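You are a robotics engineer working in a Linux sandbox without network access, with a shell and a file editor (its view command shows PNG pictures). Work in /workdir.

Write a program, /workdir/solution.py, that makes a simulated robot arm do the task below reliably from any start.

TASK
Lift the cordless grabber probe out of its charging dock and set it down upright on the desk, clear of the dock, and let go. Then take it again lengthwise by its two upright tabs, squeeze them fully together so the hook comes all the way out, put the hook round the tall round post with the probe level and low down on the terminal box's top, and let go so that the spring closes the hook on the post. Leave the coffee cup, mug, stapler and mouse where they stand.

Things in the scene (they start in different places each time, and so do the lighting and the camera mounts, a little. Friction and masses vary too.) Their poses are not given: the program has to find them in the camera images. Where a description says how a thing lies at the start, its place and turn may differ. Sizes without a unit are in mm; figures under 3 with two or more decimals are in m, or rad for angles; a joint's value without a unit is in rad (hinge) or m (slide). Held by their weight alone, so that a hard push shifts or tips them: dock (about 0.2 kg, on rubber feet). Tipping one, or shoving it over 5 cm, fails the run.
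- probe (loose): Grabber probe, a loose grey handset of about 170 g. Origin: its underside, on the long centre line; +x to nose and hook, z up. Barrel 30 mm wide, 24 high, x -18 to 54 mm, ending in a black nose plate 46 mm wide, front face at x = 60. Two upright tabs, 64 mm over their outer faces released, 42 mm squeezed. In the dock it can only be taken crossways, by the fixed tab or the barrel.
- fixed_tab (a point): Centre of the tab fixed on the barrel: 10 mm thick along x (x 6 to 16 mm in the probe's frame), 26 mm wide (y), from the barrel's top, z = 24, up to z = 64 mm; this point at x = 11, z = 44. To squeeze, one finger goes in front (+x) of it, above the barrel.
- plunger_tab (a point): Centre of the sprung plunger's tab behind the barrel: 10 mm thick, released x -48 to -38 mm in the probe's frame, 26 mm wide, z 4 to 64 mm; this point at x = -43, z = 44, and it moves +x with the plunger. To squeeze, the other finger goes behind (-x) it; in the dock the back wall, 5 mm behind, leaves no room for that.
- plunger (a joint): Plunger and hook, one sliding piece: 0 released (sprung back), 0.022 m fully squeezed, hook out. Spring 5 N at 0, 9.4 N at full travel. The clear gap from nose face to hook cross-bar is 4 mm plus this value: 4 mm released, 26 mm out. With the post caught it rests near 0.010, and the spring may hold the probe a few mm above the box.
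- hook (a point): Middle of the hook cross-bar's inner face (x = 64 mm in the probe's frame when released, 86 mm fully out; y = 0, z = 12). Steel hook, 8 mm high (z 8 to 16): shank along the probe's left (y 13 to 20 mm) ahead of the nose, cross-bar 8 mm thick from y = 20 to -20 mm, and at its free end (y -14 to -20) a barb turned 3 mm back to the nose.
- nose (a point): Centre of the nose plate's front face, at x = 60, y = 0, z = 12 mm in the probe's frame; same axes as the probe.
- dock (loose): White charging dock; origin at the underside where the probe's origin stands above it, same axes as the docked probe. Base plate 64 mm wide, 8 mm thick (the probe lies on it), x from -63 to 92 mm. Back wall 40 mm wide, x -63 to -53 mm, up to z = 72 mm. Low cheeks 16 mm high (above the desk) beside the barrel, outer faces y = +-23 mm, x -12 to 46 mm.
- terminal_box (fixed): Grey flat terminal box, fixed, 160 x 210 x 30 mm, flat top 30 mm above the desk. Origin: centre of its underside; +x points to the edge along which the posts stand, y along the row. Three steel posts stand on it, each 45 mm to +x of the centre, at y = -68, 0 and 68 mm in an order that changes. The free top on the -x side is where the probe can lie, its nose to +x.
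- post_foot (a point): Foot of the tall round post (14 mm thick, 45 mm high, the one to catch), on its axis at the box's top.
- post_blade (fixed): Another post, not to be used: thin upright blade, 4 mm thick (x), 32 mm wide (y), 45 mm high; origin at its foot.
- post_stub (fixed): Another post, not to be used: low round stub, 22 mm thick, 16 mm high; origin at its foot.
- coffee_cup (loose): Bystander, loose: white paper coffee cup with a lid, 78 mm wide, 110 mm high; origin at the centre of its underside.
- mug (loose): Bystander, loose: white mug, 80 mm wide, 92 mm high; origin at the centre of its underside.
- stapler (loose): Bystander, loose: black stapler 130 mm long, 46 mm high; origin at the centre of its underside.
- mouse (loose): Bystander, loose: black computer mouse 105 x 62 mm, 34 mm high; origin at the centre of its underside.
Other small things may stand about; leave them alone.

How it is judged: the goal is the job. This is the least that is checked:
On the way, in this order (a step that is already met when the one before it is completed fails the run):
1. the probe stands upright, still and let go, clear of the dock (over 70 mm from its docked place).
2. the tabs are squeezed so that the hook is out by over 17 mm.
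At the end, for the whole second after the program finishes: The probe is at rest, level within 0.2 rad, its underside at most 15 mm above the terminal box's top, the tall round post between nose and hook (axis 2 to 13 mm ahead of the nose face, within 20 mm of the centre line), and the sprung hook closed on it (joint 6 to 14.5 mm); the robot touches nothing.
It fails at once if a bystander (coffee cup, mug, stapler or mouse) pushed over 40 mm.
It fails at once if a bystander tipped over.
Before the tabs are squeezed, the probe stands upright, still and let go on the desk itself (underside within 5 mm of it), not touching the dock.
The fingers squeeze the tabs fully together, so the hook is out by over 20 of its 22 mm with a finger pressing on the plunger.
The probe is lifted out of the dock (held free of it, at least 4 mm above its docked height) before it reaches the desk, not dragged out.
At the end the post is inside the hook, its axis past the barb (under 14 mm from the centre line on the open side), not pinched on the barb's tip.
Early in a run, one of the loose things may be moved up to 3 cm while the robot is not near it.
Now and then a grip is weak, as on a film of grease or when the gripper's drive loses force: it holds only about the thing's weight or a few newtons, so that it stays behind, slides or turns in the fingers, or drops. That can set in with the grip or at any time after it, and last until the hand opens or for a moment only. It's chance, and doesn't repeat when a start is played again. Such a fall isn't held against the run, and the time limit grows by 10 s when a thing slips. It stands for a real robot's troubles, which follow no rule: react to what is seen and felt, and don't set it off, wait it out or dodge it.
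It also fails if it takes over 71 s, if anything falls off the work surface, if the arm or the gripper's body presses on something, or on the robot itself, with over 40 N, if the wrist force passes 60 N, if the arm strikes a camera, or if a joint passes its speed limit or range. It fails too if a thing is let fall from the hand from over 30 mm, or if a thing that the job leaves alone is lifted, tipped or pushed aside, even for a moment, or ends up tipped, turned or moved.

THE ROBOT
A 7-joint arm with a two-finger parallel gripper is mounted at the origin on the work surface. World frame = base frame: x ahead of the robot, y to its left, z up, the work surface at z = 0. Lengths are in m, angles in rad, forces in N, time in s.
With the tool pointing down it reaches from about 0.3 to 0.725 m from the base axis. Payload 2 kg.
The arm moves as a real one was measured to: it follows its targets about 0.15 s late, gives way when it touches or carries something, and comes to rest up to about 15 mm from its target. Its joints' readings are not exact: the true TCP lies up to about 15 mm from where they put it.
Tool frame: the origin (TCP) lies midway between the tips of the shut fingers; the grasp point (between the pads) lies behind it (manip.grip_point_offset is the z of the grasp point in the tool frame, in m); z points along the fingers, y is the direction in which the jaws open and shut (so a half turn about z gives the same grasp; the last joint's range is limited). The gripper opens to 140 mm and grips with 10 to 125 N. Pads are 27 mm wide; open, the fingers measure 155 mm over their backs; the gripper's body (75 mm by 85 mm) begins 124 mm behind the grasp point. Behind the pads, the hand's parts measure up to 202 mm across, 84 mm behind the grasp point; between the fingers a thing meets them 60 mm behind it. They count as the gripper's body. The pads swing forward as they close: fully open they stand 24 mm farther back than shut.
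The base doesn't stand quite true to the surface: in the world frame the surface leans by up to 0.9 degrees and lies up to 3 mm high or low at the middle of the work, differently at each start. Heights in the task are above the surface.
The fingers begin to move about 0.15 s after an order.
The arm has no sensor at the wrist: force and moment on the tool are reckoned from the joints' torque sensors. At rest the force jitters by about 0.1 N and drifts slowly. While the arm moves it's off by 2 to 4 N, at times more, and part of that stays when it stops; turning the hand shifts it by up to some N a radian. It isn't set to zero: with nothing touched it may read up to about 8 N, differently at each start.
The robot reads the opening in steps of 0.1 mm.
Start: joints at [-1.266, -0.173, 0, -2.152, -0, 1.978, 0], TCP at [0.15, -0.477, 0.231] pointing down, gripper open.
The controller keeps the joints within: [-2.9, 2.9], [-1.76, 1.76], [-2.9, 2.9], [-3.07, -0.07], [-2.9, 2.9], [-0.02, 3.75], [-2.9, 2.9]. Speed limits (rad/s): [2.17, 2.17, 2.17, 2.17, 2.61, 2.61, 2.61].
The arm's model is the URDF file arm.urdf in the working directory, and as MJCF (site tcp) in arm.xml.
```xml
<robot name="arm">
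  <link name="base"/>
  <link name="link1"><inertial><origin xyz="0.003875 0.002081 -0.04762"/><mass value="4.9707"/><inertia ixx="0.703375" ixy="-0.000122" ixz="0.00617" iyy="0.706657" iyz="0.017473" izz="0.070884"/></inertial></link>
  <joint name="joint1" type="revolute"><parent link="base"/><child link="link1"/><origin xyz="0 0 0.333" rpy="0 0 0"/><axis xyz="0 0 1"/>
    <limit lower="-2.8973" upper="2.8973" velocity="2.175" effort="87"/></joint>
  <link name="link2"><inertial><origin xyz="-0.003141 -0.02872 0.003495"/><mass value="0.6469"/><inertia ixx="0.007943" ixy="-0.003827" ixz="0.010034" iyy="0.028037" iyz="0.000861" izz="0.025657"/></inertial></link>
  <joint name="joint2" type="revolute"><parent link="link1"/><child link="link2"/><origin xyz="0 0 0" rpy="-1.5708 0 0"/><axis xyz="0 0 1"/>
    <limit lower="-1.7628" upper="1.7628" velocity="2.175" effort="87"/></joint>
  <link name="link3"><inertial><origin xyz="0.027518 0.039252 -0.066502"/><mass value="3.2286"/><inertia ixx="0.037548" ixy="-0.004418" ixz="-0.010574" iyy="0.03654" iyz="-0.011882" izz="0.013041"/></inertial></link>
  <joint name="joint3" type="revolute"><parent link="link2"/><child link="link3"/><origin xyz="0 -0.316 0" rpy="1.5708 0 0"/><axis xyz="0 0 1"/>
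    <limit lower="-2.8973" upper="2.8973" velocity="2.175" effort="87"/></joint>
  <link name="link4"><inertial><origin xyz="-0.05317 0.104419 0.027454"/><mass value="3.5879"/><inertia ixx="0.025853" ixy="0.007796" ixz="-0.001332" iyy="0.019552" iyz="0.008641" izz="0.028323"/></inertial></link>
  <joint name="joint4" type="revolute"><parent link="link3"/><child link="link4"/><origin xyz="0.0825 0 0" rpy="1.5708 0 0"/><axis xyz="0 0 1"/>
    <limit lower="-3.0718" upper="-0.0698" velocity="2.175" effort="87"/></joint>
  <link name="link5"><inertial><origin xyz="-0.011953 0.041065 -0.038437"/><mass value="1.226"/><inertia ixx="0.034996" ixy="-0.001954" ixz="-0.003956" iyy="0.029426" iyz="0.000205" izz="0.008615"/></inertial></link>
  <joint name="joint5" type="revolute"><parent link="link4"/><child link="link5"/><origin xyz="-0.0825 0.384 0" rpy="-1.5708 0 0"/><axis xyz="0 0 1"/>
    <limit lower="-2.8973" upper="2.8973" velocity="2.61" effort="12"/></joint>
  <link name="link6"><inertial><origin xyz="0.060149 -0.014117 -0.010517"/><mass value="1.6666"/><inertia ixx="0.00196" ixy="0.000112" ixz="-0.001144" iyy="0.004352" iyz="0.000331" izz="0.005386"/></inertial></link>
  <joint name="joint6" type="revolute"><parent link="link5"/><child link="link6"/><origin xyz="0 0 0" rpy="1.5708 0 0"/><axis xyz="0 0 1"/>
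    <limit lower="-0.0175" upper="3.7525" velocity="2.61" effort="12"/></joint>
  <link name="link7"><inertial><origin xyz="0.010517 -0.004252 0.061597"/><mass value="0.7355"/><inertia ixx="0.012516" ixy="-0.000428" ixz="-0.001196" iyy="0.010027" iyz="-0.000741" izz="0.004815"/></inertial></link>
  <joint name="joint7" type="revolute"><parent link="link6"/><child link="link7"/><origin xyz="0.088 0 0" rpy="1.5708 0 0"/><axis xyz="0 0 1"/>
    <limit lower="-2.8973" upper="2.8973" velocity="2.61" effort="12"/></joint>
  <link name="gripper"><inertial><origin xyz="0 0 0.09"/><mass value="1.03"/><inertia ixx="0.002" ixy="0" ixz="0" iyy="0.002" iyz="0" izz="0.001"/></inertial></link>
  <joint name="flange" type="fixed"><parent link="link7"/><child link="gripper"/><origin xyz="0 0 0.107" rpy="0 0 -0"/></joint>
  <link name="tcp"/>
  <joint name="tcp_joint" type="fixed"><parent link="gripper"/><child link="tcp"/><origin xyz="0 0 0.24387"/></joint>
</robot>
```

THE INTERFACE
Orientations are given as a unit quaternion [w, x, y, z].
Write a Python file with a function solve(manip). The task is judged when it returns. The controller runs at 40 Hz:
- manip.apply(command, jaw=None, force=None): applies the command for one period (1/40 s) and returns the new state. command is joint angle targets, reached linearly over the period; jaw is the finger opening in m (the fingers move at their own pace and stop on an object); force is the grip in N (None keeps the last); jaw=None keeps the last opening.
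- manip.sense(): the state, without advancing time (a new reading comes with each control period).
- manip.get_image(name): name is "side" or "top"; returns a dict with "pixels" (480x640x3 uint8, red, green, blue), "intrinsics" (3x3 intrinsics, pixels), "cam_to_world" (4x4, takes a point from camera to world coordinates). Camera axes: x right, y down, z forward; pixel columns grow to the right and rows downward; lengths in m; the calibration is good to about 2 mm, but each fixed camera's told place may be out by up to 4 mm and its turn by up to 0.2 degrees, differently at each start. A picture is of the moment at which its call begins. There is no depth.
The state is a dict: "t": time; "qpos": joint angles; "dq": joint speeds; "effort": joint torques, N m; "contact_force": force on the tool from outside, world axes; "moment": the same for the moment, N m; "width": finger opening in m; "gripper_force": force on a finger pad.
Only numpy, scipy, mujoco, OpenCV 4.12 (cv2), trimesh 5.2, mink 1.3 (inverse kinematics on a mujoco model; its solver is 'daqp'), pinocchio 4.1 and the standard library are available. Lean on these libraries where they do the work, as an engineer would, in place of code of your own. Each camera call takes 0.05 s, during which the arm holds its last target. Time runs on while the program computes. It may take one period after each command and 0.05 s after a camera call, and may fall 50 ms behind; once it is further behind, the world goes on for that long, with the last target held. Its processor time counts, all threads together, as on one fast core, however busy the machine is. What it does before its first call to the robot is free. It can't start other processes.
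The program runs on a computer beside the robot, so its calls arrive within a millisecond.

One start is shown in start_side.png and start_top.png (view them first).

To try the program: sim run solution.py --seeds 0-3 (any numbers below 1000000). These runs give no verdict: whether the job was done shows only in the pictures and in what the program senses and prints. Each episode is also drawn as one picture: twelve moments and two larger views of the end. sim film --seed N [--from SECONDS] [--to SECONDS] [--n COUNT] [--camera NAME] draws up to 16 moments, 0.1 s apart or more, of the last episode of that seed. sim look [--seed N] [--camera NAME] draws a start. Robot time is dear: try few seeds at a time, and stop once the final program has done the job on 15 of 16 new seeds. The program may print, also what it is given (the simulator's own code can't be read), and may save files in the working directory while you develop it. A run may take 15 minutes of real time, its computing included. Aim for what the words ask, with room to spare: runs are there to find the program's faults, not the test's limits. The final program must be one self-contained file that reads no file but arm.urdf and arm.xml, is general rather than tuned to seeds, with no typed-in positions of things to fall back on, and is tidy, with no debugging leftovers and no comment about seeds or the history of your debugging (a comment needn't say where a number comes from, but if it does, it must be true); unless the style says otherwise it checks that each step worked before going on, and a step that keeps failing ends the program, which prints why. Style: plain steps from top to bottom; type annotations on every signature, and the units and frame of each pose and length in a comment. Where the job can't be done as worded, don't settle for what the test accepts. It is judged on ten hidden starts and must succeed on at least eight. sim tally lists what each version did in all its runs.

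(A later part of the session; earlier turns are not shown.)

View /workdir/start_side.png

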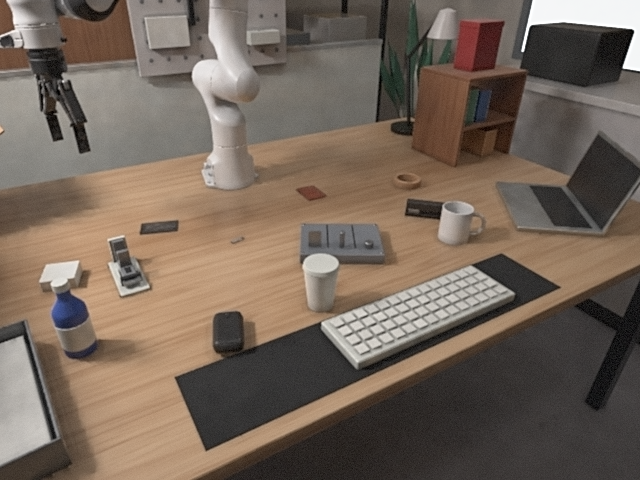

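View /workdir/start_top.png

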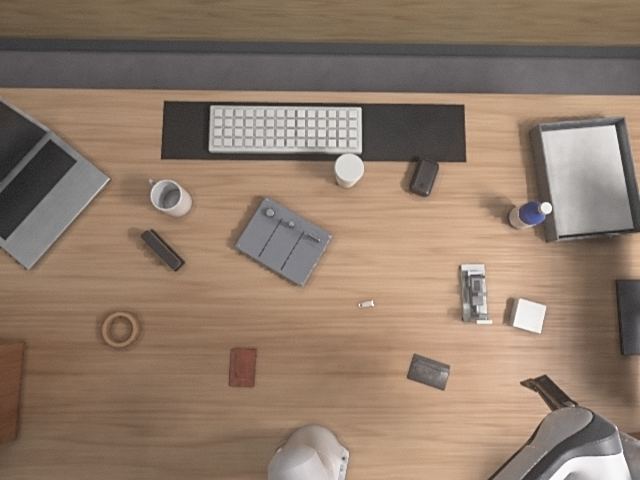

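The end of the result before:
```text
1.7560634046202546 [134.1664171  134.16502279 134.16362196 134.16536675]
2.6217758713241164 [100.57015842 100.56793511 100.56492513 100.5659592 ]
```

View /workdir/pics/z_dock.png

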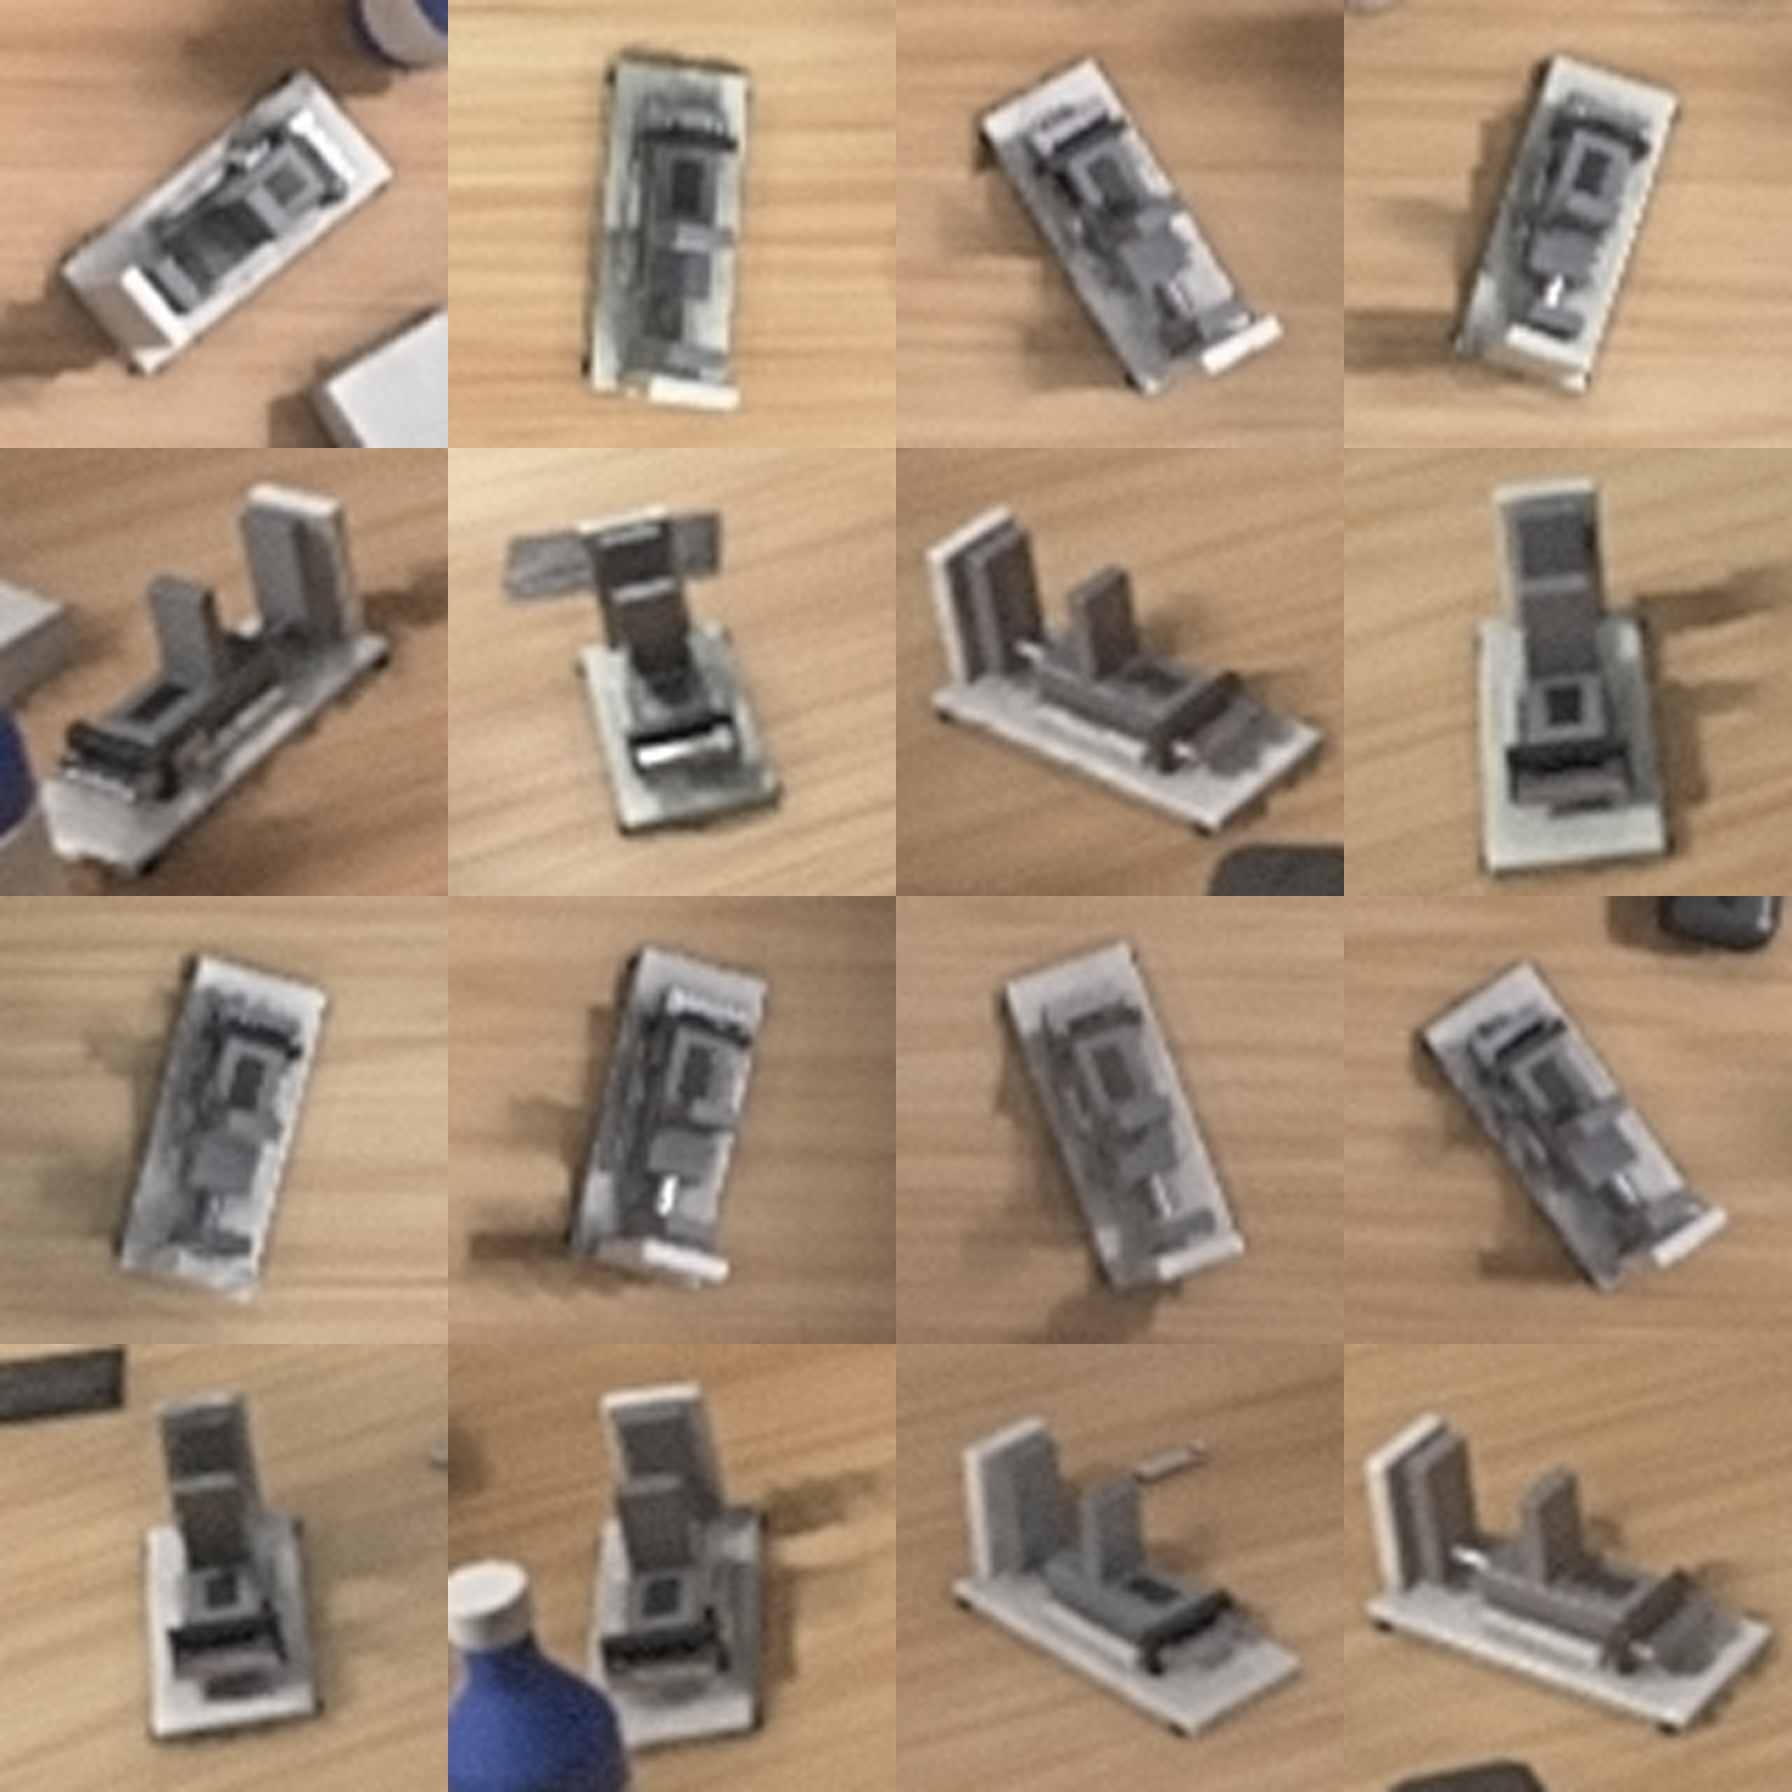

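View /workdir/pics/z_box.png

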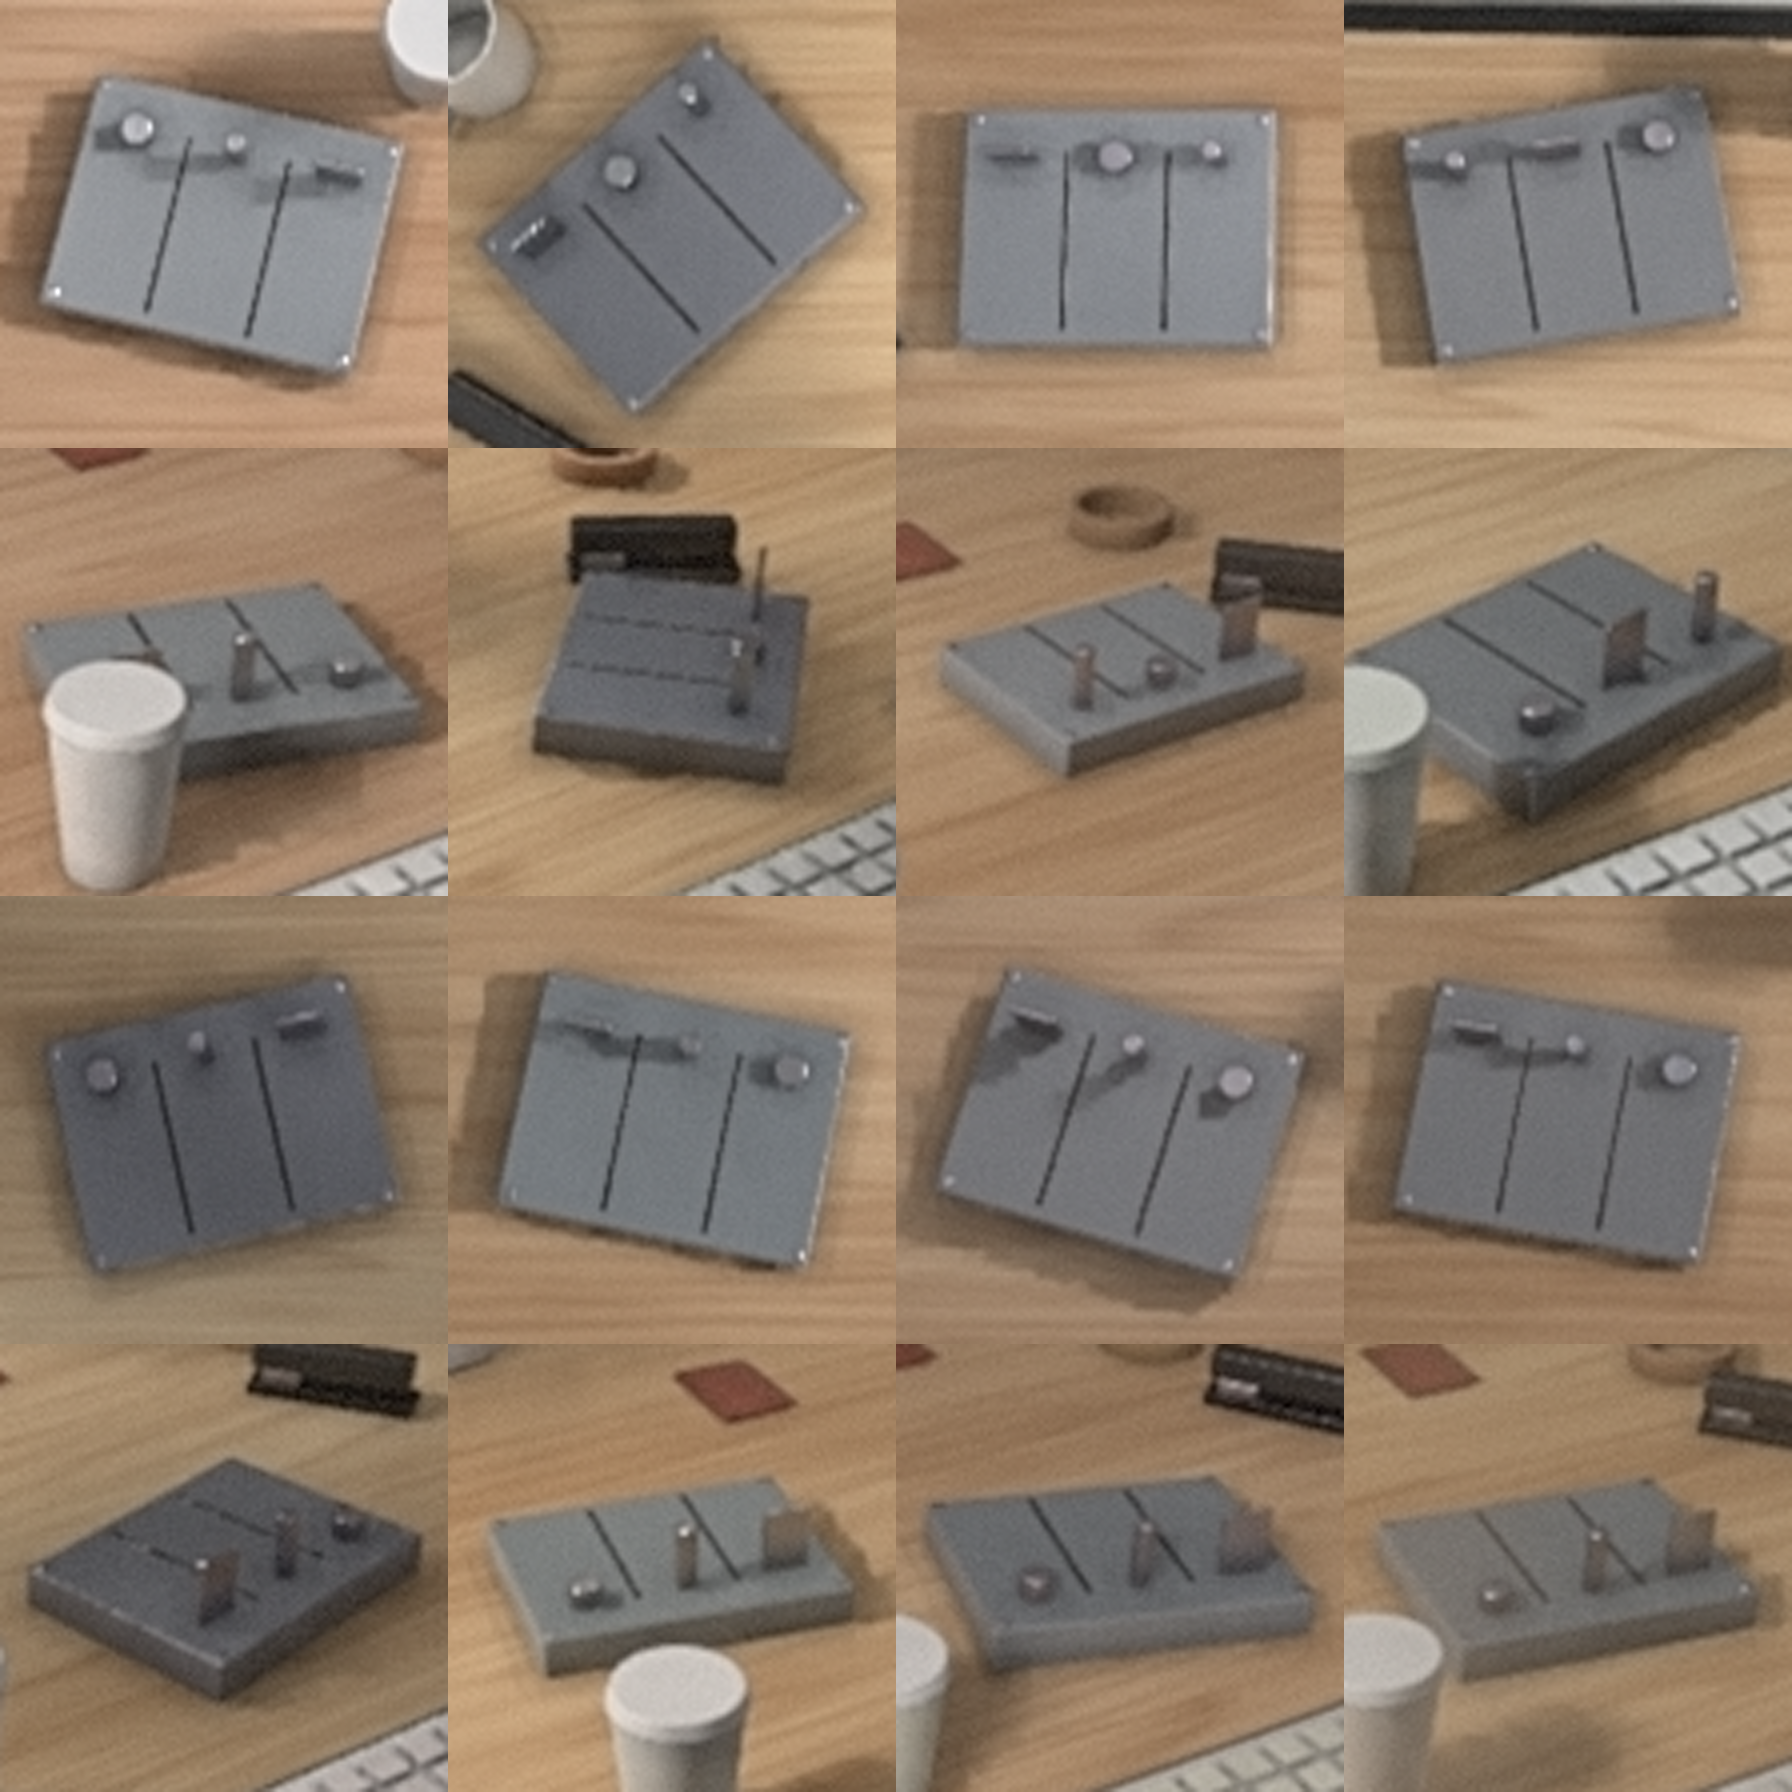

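```bash
cd /workdir; cat > dev/probe1.py <<'E'
import numpy as np, pickle, os, mujoco, mink
from scipy.spatial.transform import Rotation as Rot
model=mujoco.MjModel.from_xml_path('arm.xml'); cfg=mink.Configuration(model)
task=mink.FrameTask('tcp','site',1.,0.5,lm_damping=1e-3); post=mink.PostureTask(model,[0,0,0.02,0,0,0,0])
post.set_target(np.zeros(7))
def ik(p,R,q,n=30):
    cfg.update(q); task.set_target(mink.SE3.from_rotation_and_translation(mink.SO3.from_matrix(R),np.array(p,float)))
    for i in range(n): cfg.integrate_inplace(mink.solve_ik(cfg,[task,post],1.,'daqp',1e-5),1.)
    return cfg.q.copy()
def fk(q):
    cfg.update(q); return cfg.get_transform_frame_to_world('tcp','site').as_matrix()
def down(y,t=0): return Rot.from_euler('y',-t).as_matrix()@Rot.from_euler('z',y).as_matrix()@np.diag([1.,-1,-1])
def solve(manip):
    log=[];shots=[]
    s=manip.sense(); q=s['qpos'].copy(); print(fk(q).round(3))
    def shot():
        shots.append((manip.sense(),{n:manip.get_image(n) for n in ('top','side')}))
    def step(c,jaw=None):
        s=manip.apply(c,jaw); log.append((c.copy(),s)); return s
    def go(p,R,T,jaw=None,hold=0.8):
        nonlocal q
        P=fk(q); rv=Rot.from_matrix(R@P[:3,:3].T).as_rotvec(); n=int(T*40)
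        for i in range(1,n+1):
            u=i/n; u=u**3*(10-15*u+6*u*u)
            q=ik(P[:3,3]+(np.array(p)-P[:3,3])*u,Rot.from_rotvec(rv*u).as_matrix()@P[:3,:3],q,2); step(q,jaw)
        for i in range(int(hold*40)): s=step(q,jaw)
        print(p,((fk(s['qpos'])[:3,3]-p)*1e3).round(1),s['contact_force'].round(1),q.round(2),s['width'])
    shot()
    go([.42,-.33,.15],down(0),1.8,.07);shot()
    go([.50,-.30,.13],down(0),1,.07);shot()
    go([.50,-.30,.13],down(0),.1,.0);shot()
    go([.50,-.30,.13],down(0),.1,.14,1.2);shot()
    go([.45,-.15,.10],down(0),1,.07);shot()
    go([.45,-.15,.10],down(-1.57),1.5,.07);shot()
    go([.58,.08,.14],down(-1.57),1.5,.042);shot()
    go([.58,.08,.14],down(-1.57,.5),1.5,.042);shot()
    go([.40,-.05,.04],down(-1.57),1.5,.0);shot()
    go([.40,-.05,.02],down(-1.57),.8,.0)
    f0=log[-1][1]['contact_force'];z=.02
    while z>-.04:
        z-=.015/40; q=ik([.4,-.05,z],down(-1.57),q,2); s=step(q)
        if s['contact_force'][2]-f0[2]>15: break
    for i in range(20): step(q)
    shot()
    go([.40,-.05,.05],down(-1.57),1,.0)
    k=len([f for f in os.listdir('/workdir/data') if f.startswith('mv')])
    pickle.dump((log,shots),open(f'/workdir/data/mv{k}.pkl','wb'))
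E
sim run dev/probe1.py --seeds 2-2; python3 -c "import matplotlib"; cat > dev/m3.py <<'E'
import pickle,cv2,numpy as np,sys
sys.path.insert(0,'dev')
from probe1 import fk
log,shots=pickle.load(open('data/mv0.pkl','rb'))
t=[]
for n in ('top','side'):
  for s,ims in shots[1:]:
    I=ims[n];p=np.linalg.inv(I['cam_to_world'])@fk(s['qpos'])[:,3];u=I['intrinsics']@p[:3];u=u[:2]/u[2]
    c=cv2.resize(cv2.getRectSubPix(I['pixels'],(96,96),(float(u[0]),float(u[1]))),(384,384),interpolation=cv2.INTER_CUBIC); cv2.circle(c,(192,192),2,(255,0,0),-1); t.append(c)
cv2.imwrite('pics/a.png',np.vstack([np.hstack(t[i*5:i*5+5]) for i in (0,2,1,3)])[...,::-1])
E
python3 dev/m3.py
```

View /workdir/pics/a.png

```text
seed 2: ran (24.87 s)
  peaks (forces smoothed over 0.04 s; joint_speed as a share of its limit): {'wrist_N': 32.16, 'joint_speed': 0.73}
  printed:
    [[ 0.3   -0.954 -0.001  0.15 ]
     [-0.954 -0.3    0.002 -0.477]
     [-0.002  0.    -1.     0.23 ]
     [ 0.     0.     0.     1.   ]]
    [0.42, -0.33, 0.15] [-5.3  3.7 -2.2] [-1.3 -0.2 -2.3] [-0.67 -0.    0.   -2.17 -0.    2.17 -0.67] 0.069954
    [0.5, -0.3, 0.13] [-4.1  1.6 -2.6] [ 2.4  0.3 -0.7] [-0.54  0.16  0.   -2.01 -0.    2.18 -0.54] 0.069954
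    [0.5, -0.3, 0.13] [-4.1  1.6 -2.7] [ 2.5  0.3 -0.9] [-0.54  0.16  0.   -2.01 -0.    2.18 -0.54] 0.0
    [0.5, -0.3, 0.13] [-4.   1.6 -2.6] [ 1.8  0.1 -1. ] [-0.54  0.16  0.   -2.01 -0.    2.18 -0.54] 0.14003900000000002
    [0.45, -0.15, 0.1] [-3.4 -0.1 -2. ] [ 1.6 -0.7 -3.8] [-0.32 -0.1   0.   -2.43 -0.    2.33 -0.32] 0.069954
    [0.45, -0.15, 0.1] [-3.1 -0.2 -1.9] [ 1.2 -1.9 -3.4] [-0.32 -0.1   0.   -2.43 -0.    2.33  1.25] 0.069954
    [0.58, 0.08, 0.14] [ 2.1 -0.1 -3.5] [-1.  -1.8 -2.9] [ 0.14  0.16  0.   -1.99 -0.    2.15  1.71] 0.042051000000000005
    [0.58, 0.08, 0.14] [-1.9  0.7 -7. ] [-1.2  0.6 -0.5] [ 0.13 -0.13  0.   -2.6  -0.32  2.95  2.  ] 0.042051000000000005
    [0.4, -0.05, 0.04] [ 3.3 -1.9 -2. ] [-0.9 -0.3 -1.8] [-0.12 -0.17 -0.   -2.7  -0.    2.53  1.45] 0.0
    [0.4, -0.05, 0.02] [-0.2 -1.4 12.6] [-2.3  0.1 10.8] [-0.12 -0.12  0.   -2.71 -0.    2.6   1.45] 0.0
    [0.4, -0.05, 0.05] [ 4.2 -2.1 -4.7] [-0.7 -1.1 -1.4] [-0.12 -0.2  -0.   -2.7  -0.    2.5   1.45] -0.0
seed 2 drawn, picture: /workdir/pics/film_13_2.png
1 run
Traceback (most recent call last):
  File "<string>", line 1, in <module>
    import matplotlib
ModuleNotFoundError: No module named 'matplotlib'
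```

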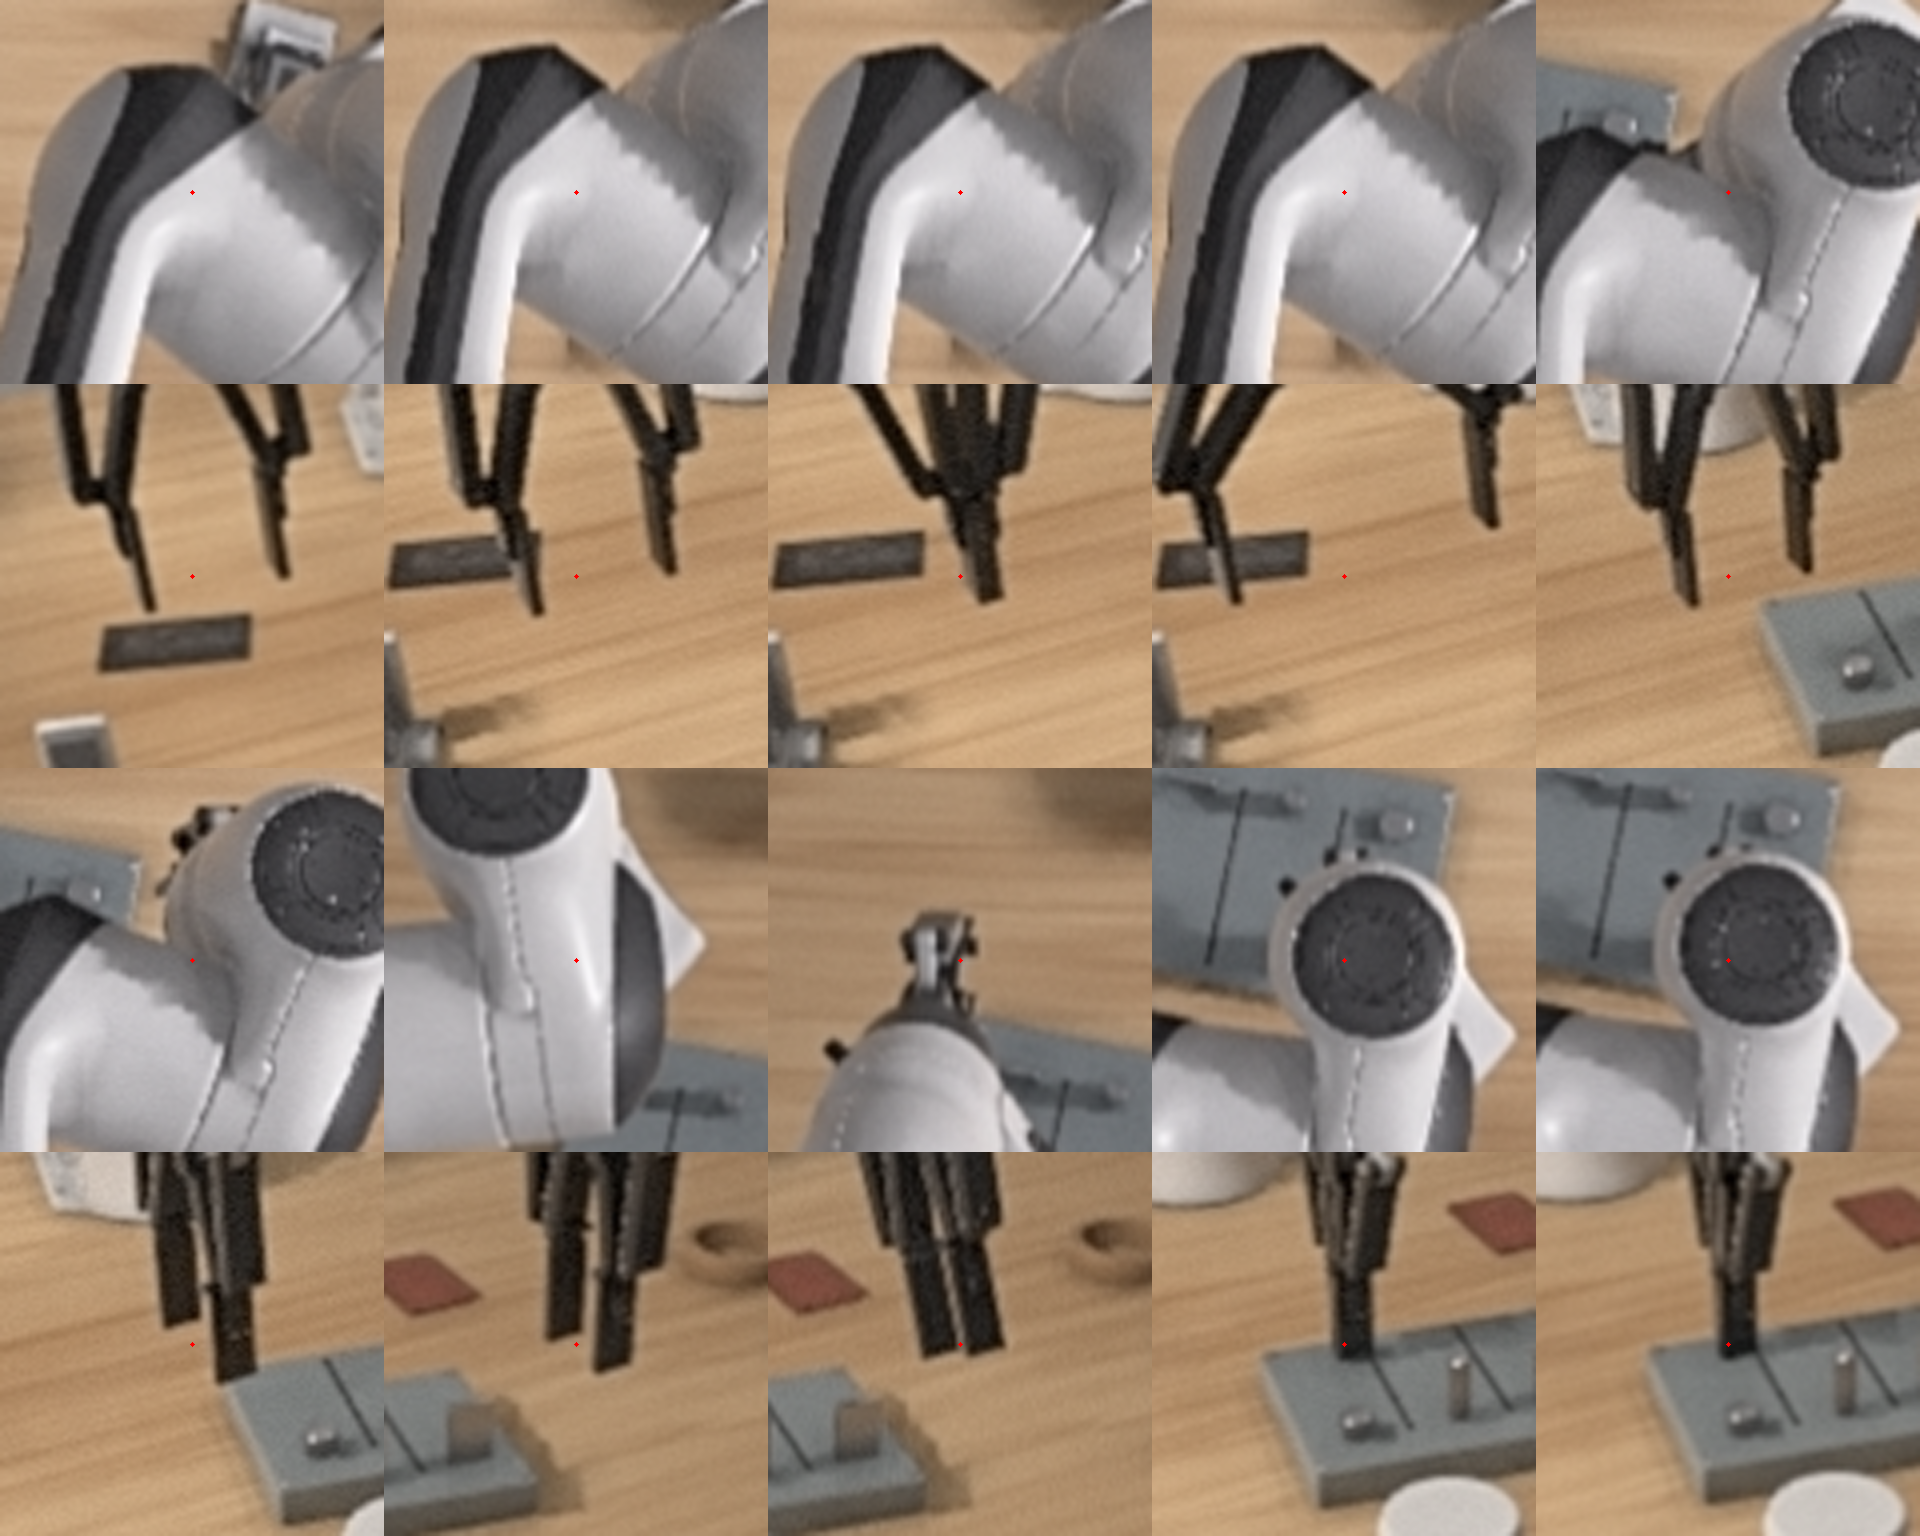

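```bash
cd /workdir; cat > dev/plot.py <<'E'
import cv2,numpy as np
def plot(t,panels,fn,W=1600,H=230):
    out=[]
    for name,Y in panels:
        Y=np.asarray(Y,float).reshape(len(t),-1); im=np.full((H,W,3),255,np.uint8); lo,hi=Y.min(),Y.max()+1e-9
        X=60+(np.asarray(t)-t[0])/(t[-1]-t[0])*(W-70); fy=lambda y:H-15-(y-lo)/(hi-lo)*(H-30)
        for k in range(int(np.ceil(t[0])),int(t[-1])+1):
            x=int(60+(k-t[0])/(t[-1]-t[0])*(W-70)); cv2.line(im,(x,0),(x,H),(225,)*3); cv2.putText(im,str(k),(x,H-2),0,.4,(0,0,0))
        for y in np.linspace(lo,hi,5): cv2.line(im,(60,int(fy(y))),(W,int(fy(y))),(225,)*3); cv2.putText(im,f'{y:.3g}',(0,int(fy(y))+4),0,.4,(0,0,0))
        for j in range(Y.shape[1]): cv2.polylines(im,[np.c_[X,fy(Y[:,j])].astype(np.int32)],False,[(0,0,220),(0,160,0),(220,0,0),(0,160,220),(200,0,200),(160,160,0),(0,0,0)][j%7],1,cv2.LINE_AA)
        cv2.putText(im,name,(70,14),0,.5,(0,0,0)); out.append(im)
    cv2.imwrite(fn,np.vstack(out))
E
cat > dev/m4.py <<'E'
import pickle,numpy as np,sys
sys.path.insert(0,'dev')
from probe1 import fk
from plot import plot
log,shots=pickle.load(open('data/mv0.pkl','rb'))
t=np.array([s['t'] for c,s in log]);C=np.array([c for c,s in log]);Q=np.array([s['qpos'] for c,s in log])
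pc=np.array([fk(c)[:3,3] for c in C]);pq=np.array([fk(c)[:3,3] for c in Q])
d=lambda A,L:np.array([np.interp(t-L,t,a) for a in A.T]).T
for L in (.08,.1,.125,.15,.175): print(L,(Q-d(C,L)).std(0).round(4))
plot(t,[('p',pq),('perr mm',(pq-d(pc,.125))*1e3),('qerr',(Q-d(C,.125))*1e3),('F',[s['contact_force'] for c,s in log]),('M',[s['moment'] for c,s in log]),('w',[s['width'] for c,s in log]),('gf',[s['gripper_force'] for c,s in log])],'pics/a.png')
E
python3 dev/m4.py
```

View /workdir/pics/a.png

```text
0.08 [0.0169 0.0322 0.0099 0.0318 0.0178 0.0394 0.054 ]
0.1 [0.0144 0.0306 0.0099 0.0284 0.0162 0.0368 0.0473]
0.125 [0.0118 0.0288 0.0099 0.0241 0.0143 0.034  0.0393]
0.15 [0.0102 0.0271 0.0099 0.02   0.0126 0.0316 0.032 ]
0.175 [0.01   0.0257 0.0099 0.0163 0.0114 0.0297 0.0262]
```

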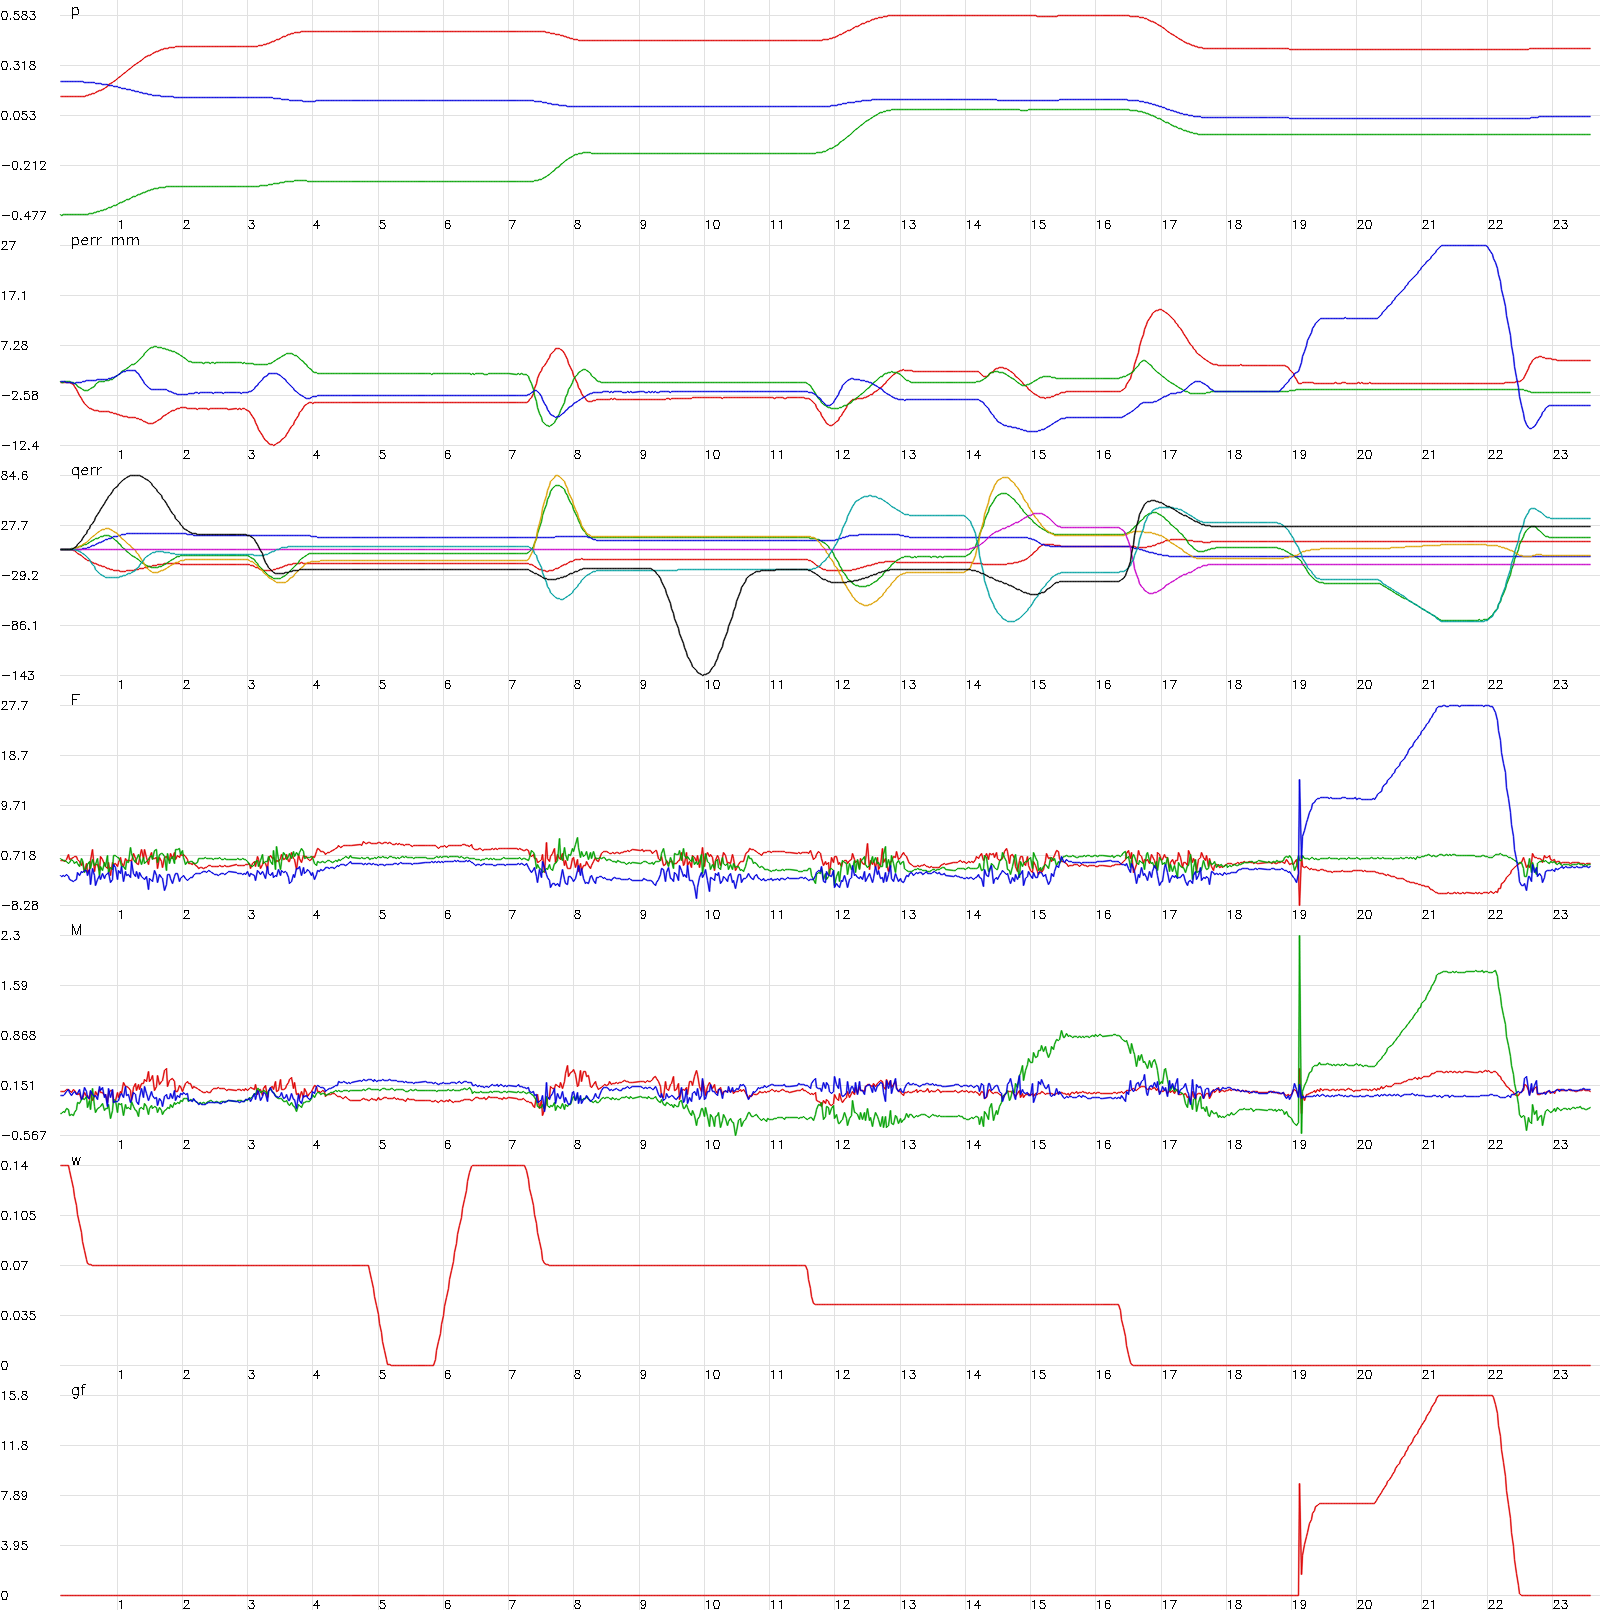

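```bash
cd /workdir; cat > dev/ident.py <<'E'
import pickle,numpy as np,sys,mujoco
from scipy.optimize import least_squares
np.set_printoptions(precision=3,suppress=True,linewidth=150)
m=mujoco.MjModel.from_xml_path('arm.xml');d=mujoco.MjData(m)
log,shots=pickle.load(open('data/mv0.pkl','rb'))
log=[l for l in log if l[1]['t']<18.8]
t=np.array([s['t'] for c,s in log]);C=np.array([c for c,s in log]);Q=np.array([s['qpos'] for c,s in log]);DQ=np.array([s['dq'] for c,s in log])
V=np.gradient(Q,t,axis=0);A=np.gradient(V,t,axis=0)
print('q noise',np.diff(Q[(t>4.5)&(t<7)],axis=0).std(0)*1e3)
Js=[];MA=[]
for q,v,a in zip(Q,V,A):
    d.qpos[:]=q;d.qvel[:]=0;mujoco.mj_forward(m,d);J=np.zeros((6,7));mujoco.mj_jacBody(m,d,J[:3],J[3:],m.body('gripper').id);Js.append(J)
    r=np.zeros(7);mujoco.mj_mulM(m,d,r,a);MA.append(r)
Js=np.array(Js);MA=np.array(MA)
dl=lambda A,L:np.array([np.interp(t-L,t,a) for a in A.T]).T
mov=abs(V)>.02
def res(x,L):
    K=np.einsum('nij,i,nik->njk',Js,np.repeat(x[:2],3),Js)+np.diag(x[2:9])
    D=np.einsum('nij,i,nik->njk',Js,np.repeat(x[9:11],3),Js)+np.diag(x[11:18])
    return (np.einsum('njk,nk->nj',K,dl(C,L)-Q)-np.einsum('njk,nk->nj',D,V)-MA-x[18:25]*np.sign(V)-x[25:32])[mov]
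for kx in (400,750):
 for L in (0,.012,.025,.05,.075):
  x0=np.r_[kx,15,40,30,50,25,35,25,10,37,2,4,6,5,5,3,2,1,np.ones(7)*.5,np.zeros(7)]
  f=least_squares(lambda y:res(np.r_[x0[:18],y],L),x0[18:]);print(kx,L,f.fun.std().round(3),f.x)
for L in (0,.025,.05):
  f=least_squares(lambda y:np.r_[res(y,L),(y[:18]/x0[:18]-1)*2],x0);print(L,f.fun.std().round(3),f.x)
E
python3 dev/ident.py
```

```text
q noise [0.022 0.024 0.022 0.022 0.023 0.024 0.021]
400 0 0.791 [ 1.891  1.15   1.44   1.066  1.594  1.57   1.137  0.577 -0.893  0.707  0.507  0.257 -0.012  0.033]
400 0.012 0.623 [ 1.486  1.106  0.978  0.86   1.452  1.474  1.023  0.451 -0.943  0.365  0.554  0.239  0.005  0.041]
400 0.025 0.468 [ 1.047  1.057  0.478  0.638  1.299  1.369  0.901  0.316 -0.997 -0.005  0.606  0.22   0.024  0.049]
400 0.05 0.387 [ 0.195  0.954 -0.456  0.203  0.996  1.164  0.662  0.047 -1.099 -0.703  0.709  0.177  0.062  0.066]
400 0.075 0.636 [-0.662  0.841 -1.359 -0.24   0.684  0.954  0.422 -0.227 -1.201 -1.385  0.817  0.129  0.101  0.083]
750 0 1.694 [ 4.811  1.492  5.306  2.898  1.748  1.362  1.137  1.384 -0.883  3.401  0.474  0.411 -0.106  0.033]
750 0.012 1.41 [ 4.168  1.465  4.507  2.577  1.593  1.273  1.023  1.189 -0.981  2.823  0.556  0.38  -0.074  0.041]
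750 0.025 1.104 [ 3.472  1.436  3.641  2.23   1.426  1.176  0.901  0.978 -1.086  2.196  0.645  0.347 -0.04   0.049]
750 0.05 0.528 [ 2.12   1.367  2.023  1.55   1.096  0.988  0.662  0.561 -1.291  1.013  0.824  0.277  0.028  0.066]
750 0.075 0.155 [ 0.758  1.285  0.46   0.861  0.758  0.798  0.422  0.133 -1.496 -0.144  1.009  0.204  0.099  0.083]
0 0.178 [352.318   3.664  24.898  22.22   46.749   8.043  14.118  11.625   4.587  39.58    0.911   4.002   4.529   5.027   2.537   2.245   1.687   0.618
   0.667   0.792   0.256   0.457   0.334   0.313   0.186   0.133  -0.736  -0.119   0.436   0.08    0.036   0.035]
0.025 0.147 [456.435   6.774  29.277  22.241  47.732  11.858  19.733  14.757   6.219  40.905   1.361   4.293   4.776   5.026   3.313   2.624   1.791   0.731
   0.729   0.847   0.412   0.573   0.463   0.437   0.281   0.146  -0.9    -0.055   0.577   0.118   0.052   0.052]
0.05 0.114 [597.292  11.054  34.111  21.927  49.362  17.995  27.391  18.985   8.764  39.675   1.833   4.527   5.152   5.01    4.393   2.979   1.85    0.876
   0.804   0.93    0.607   0.733   0.625   0.604   0.414   0.16   -1.115   0.021   0.77    0.168   0.074   0.073]
```

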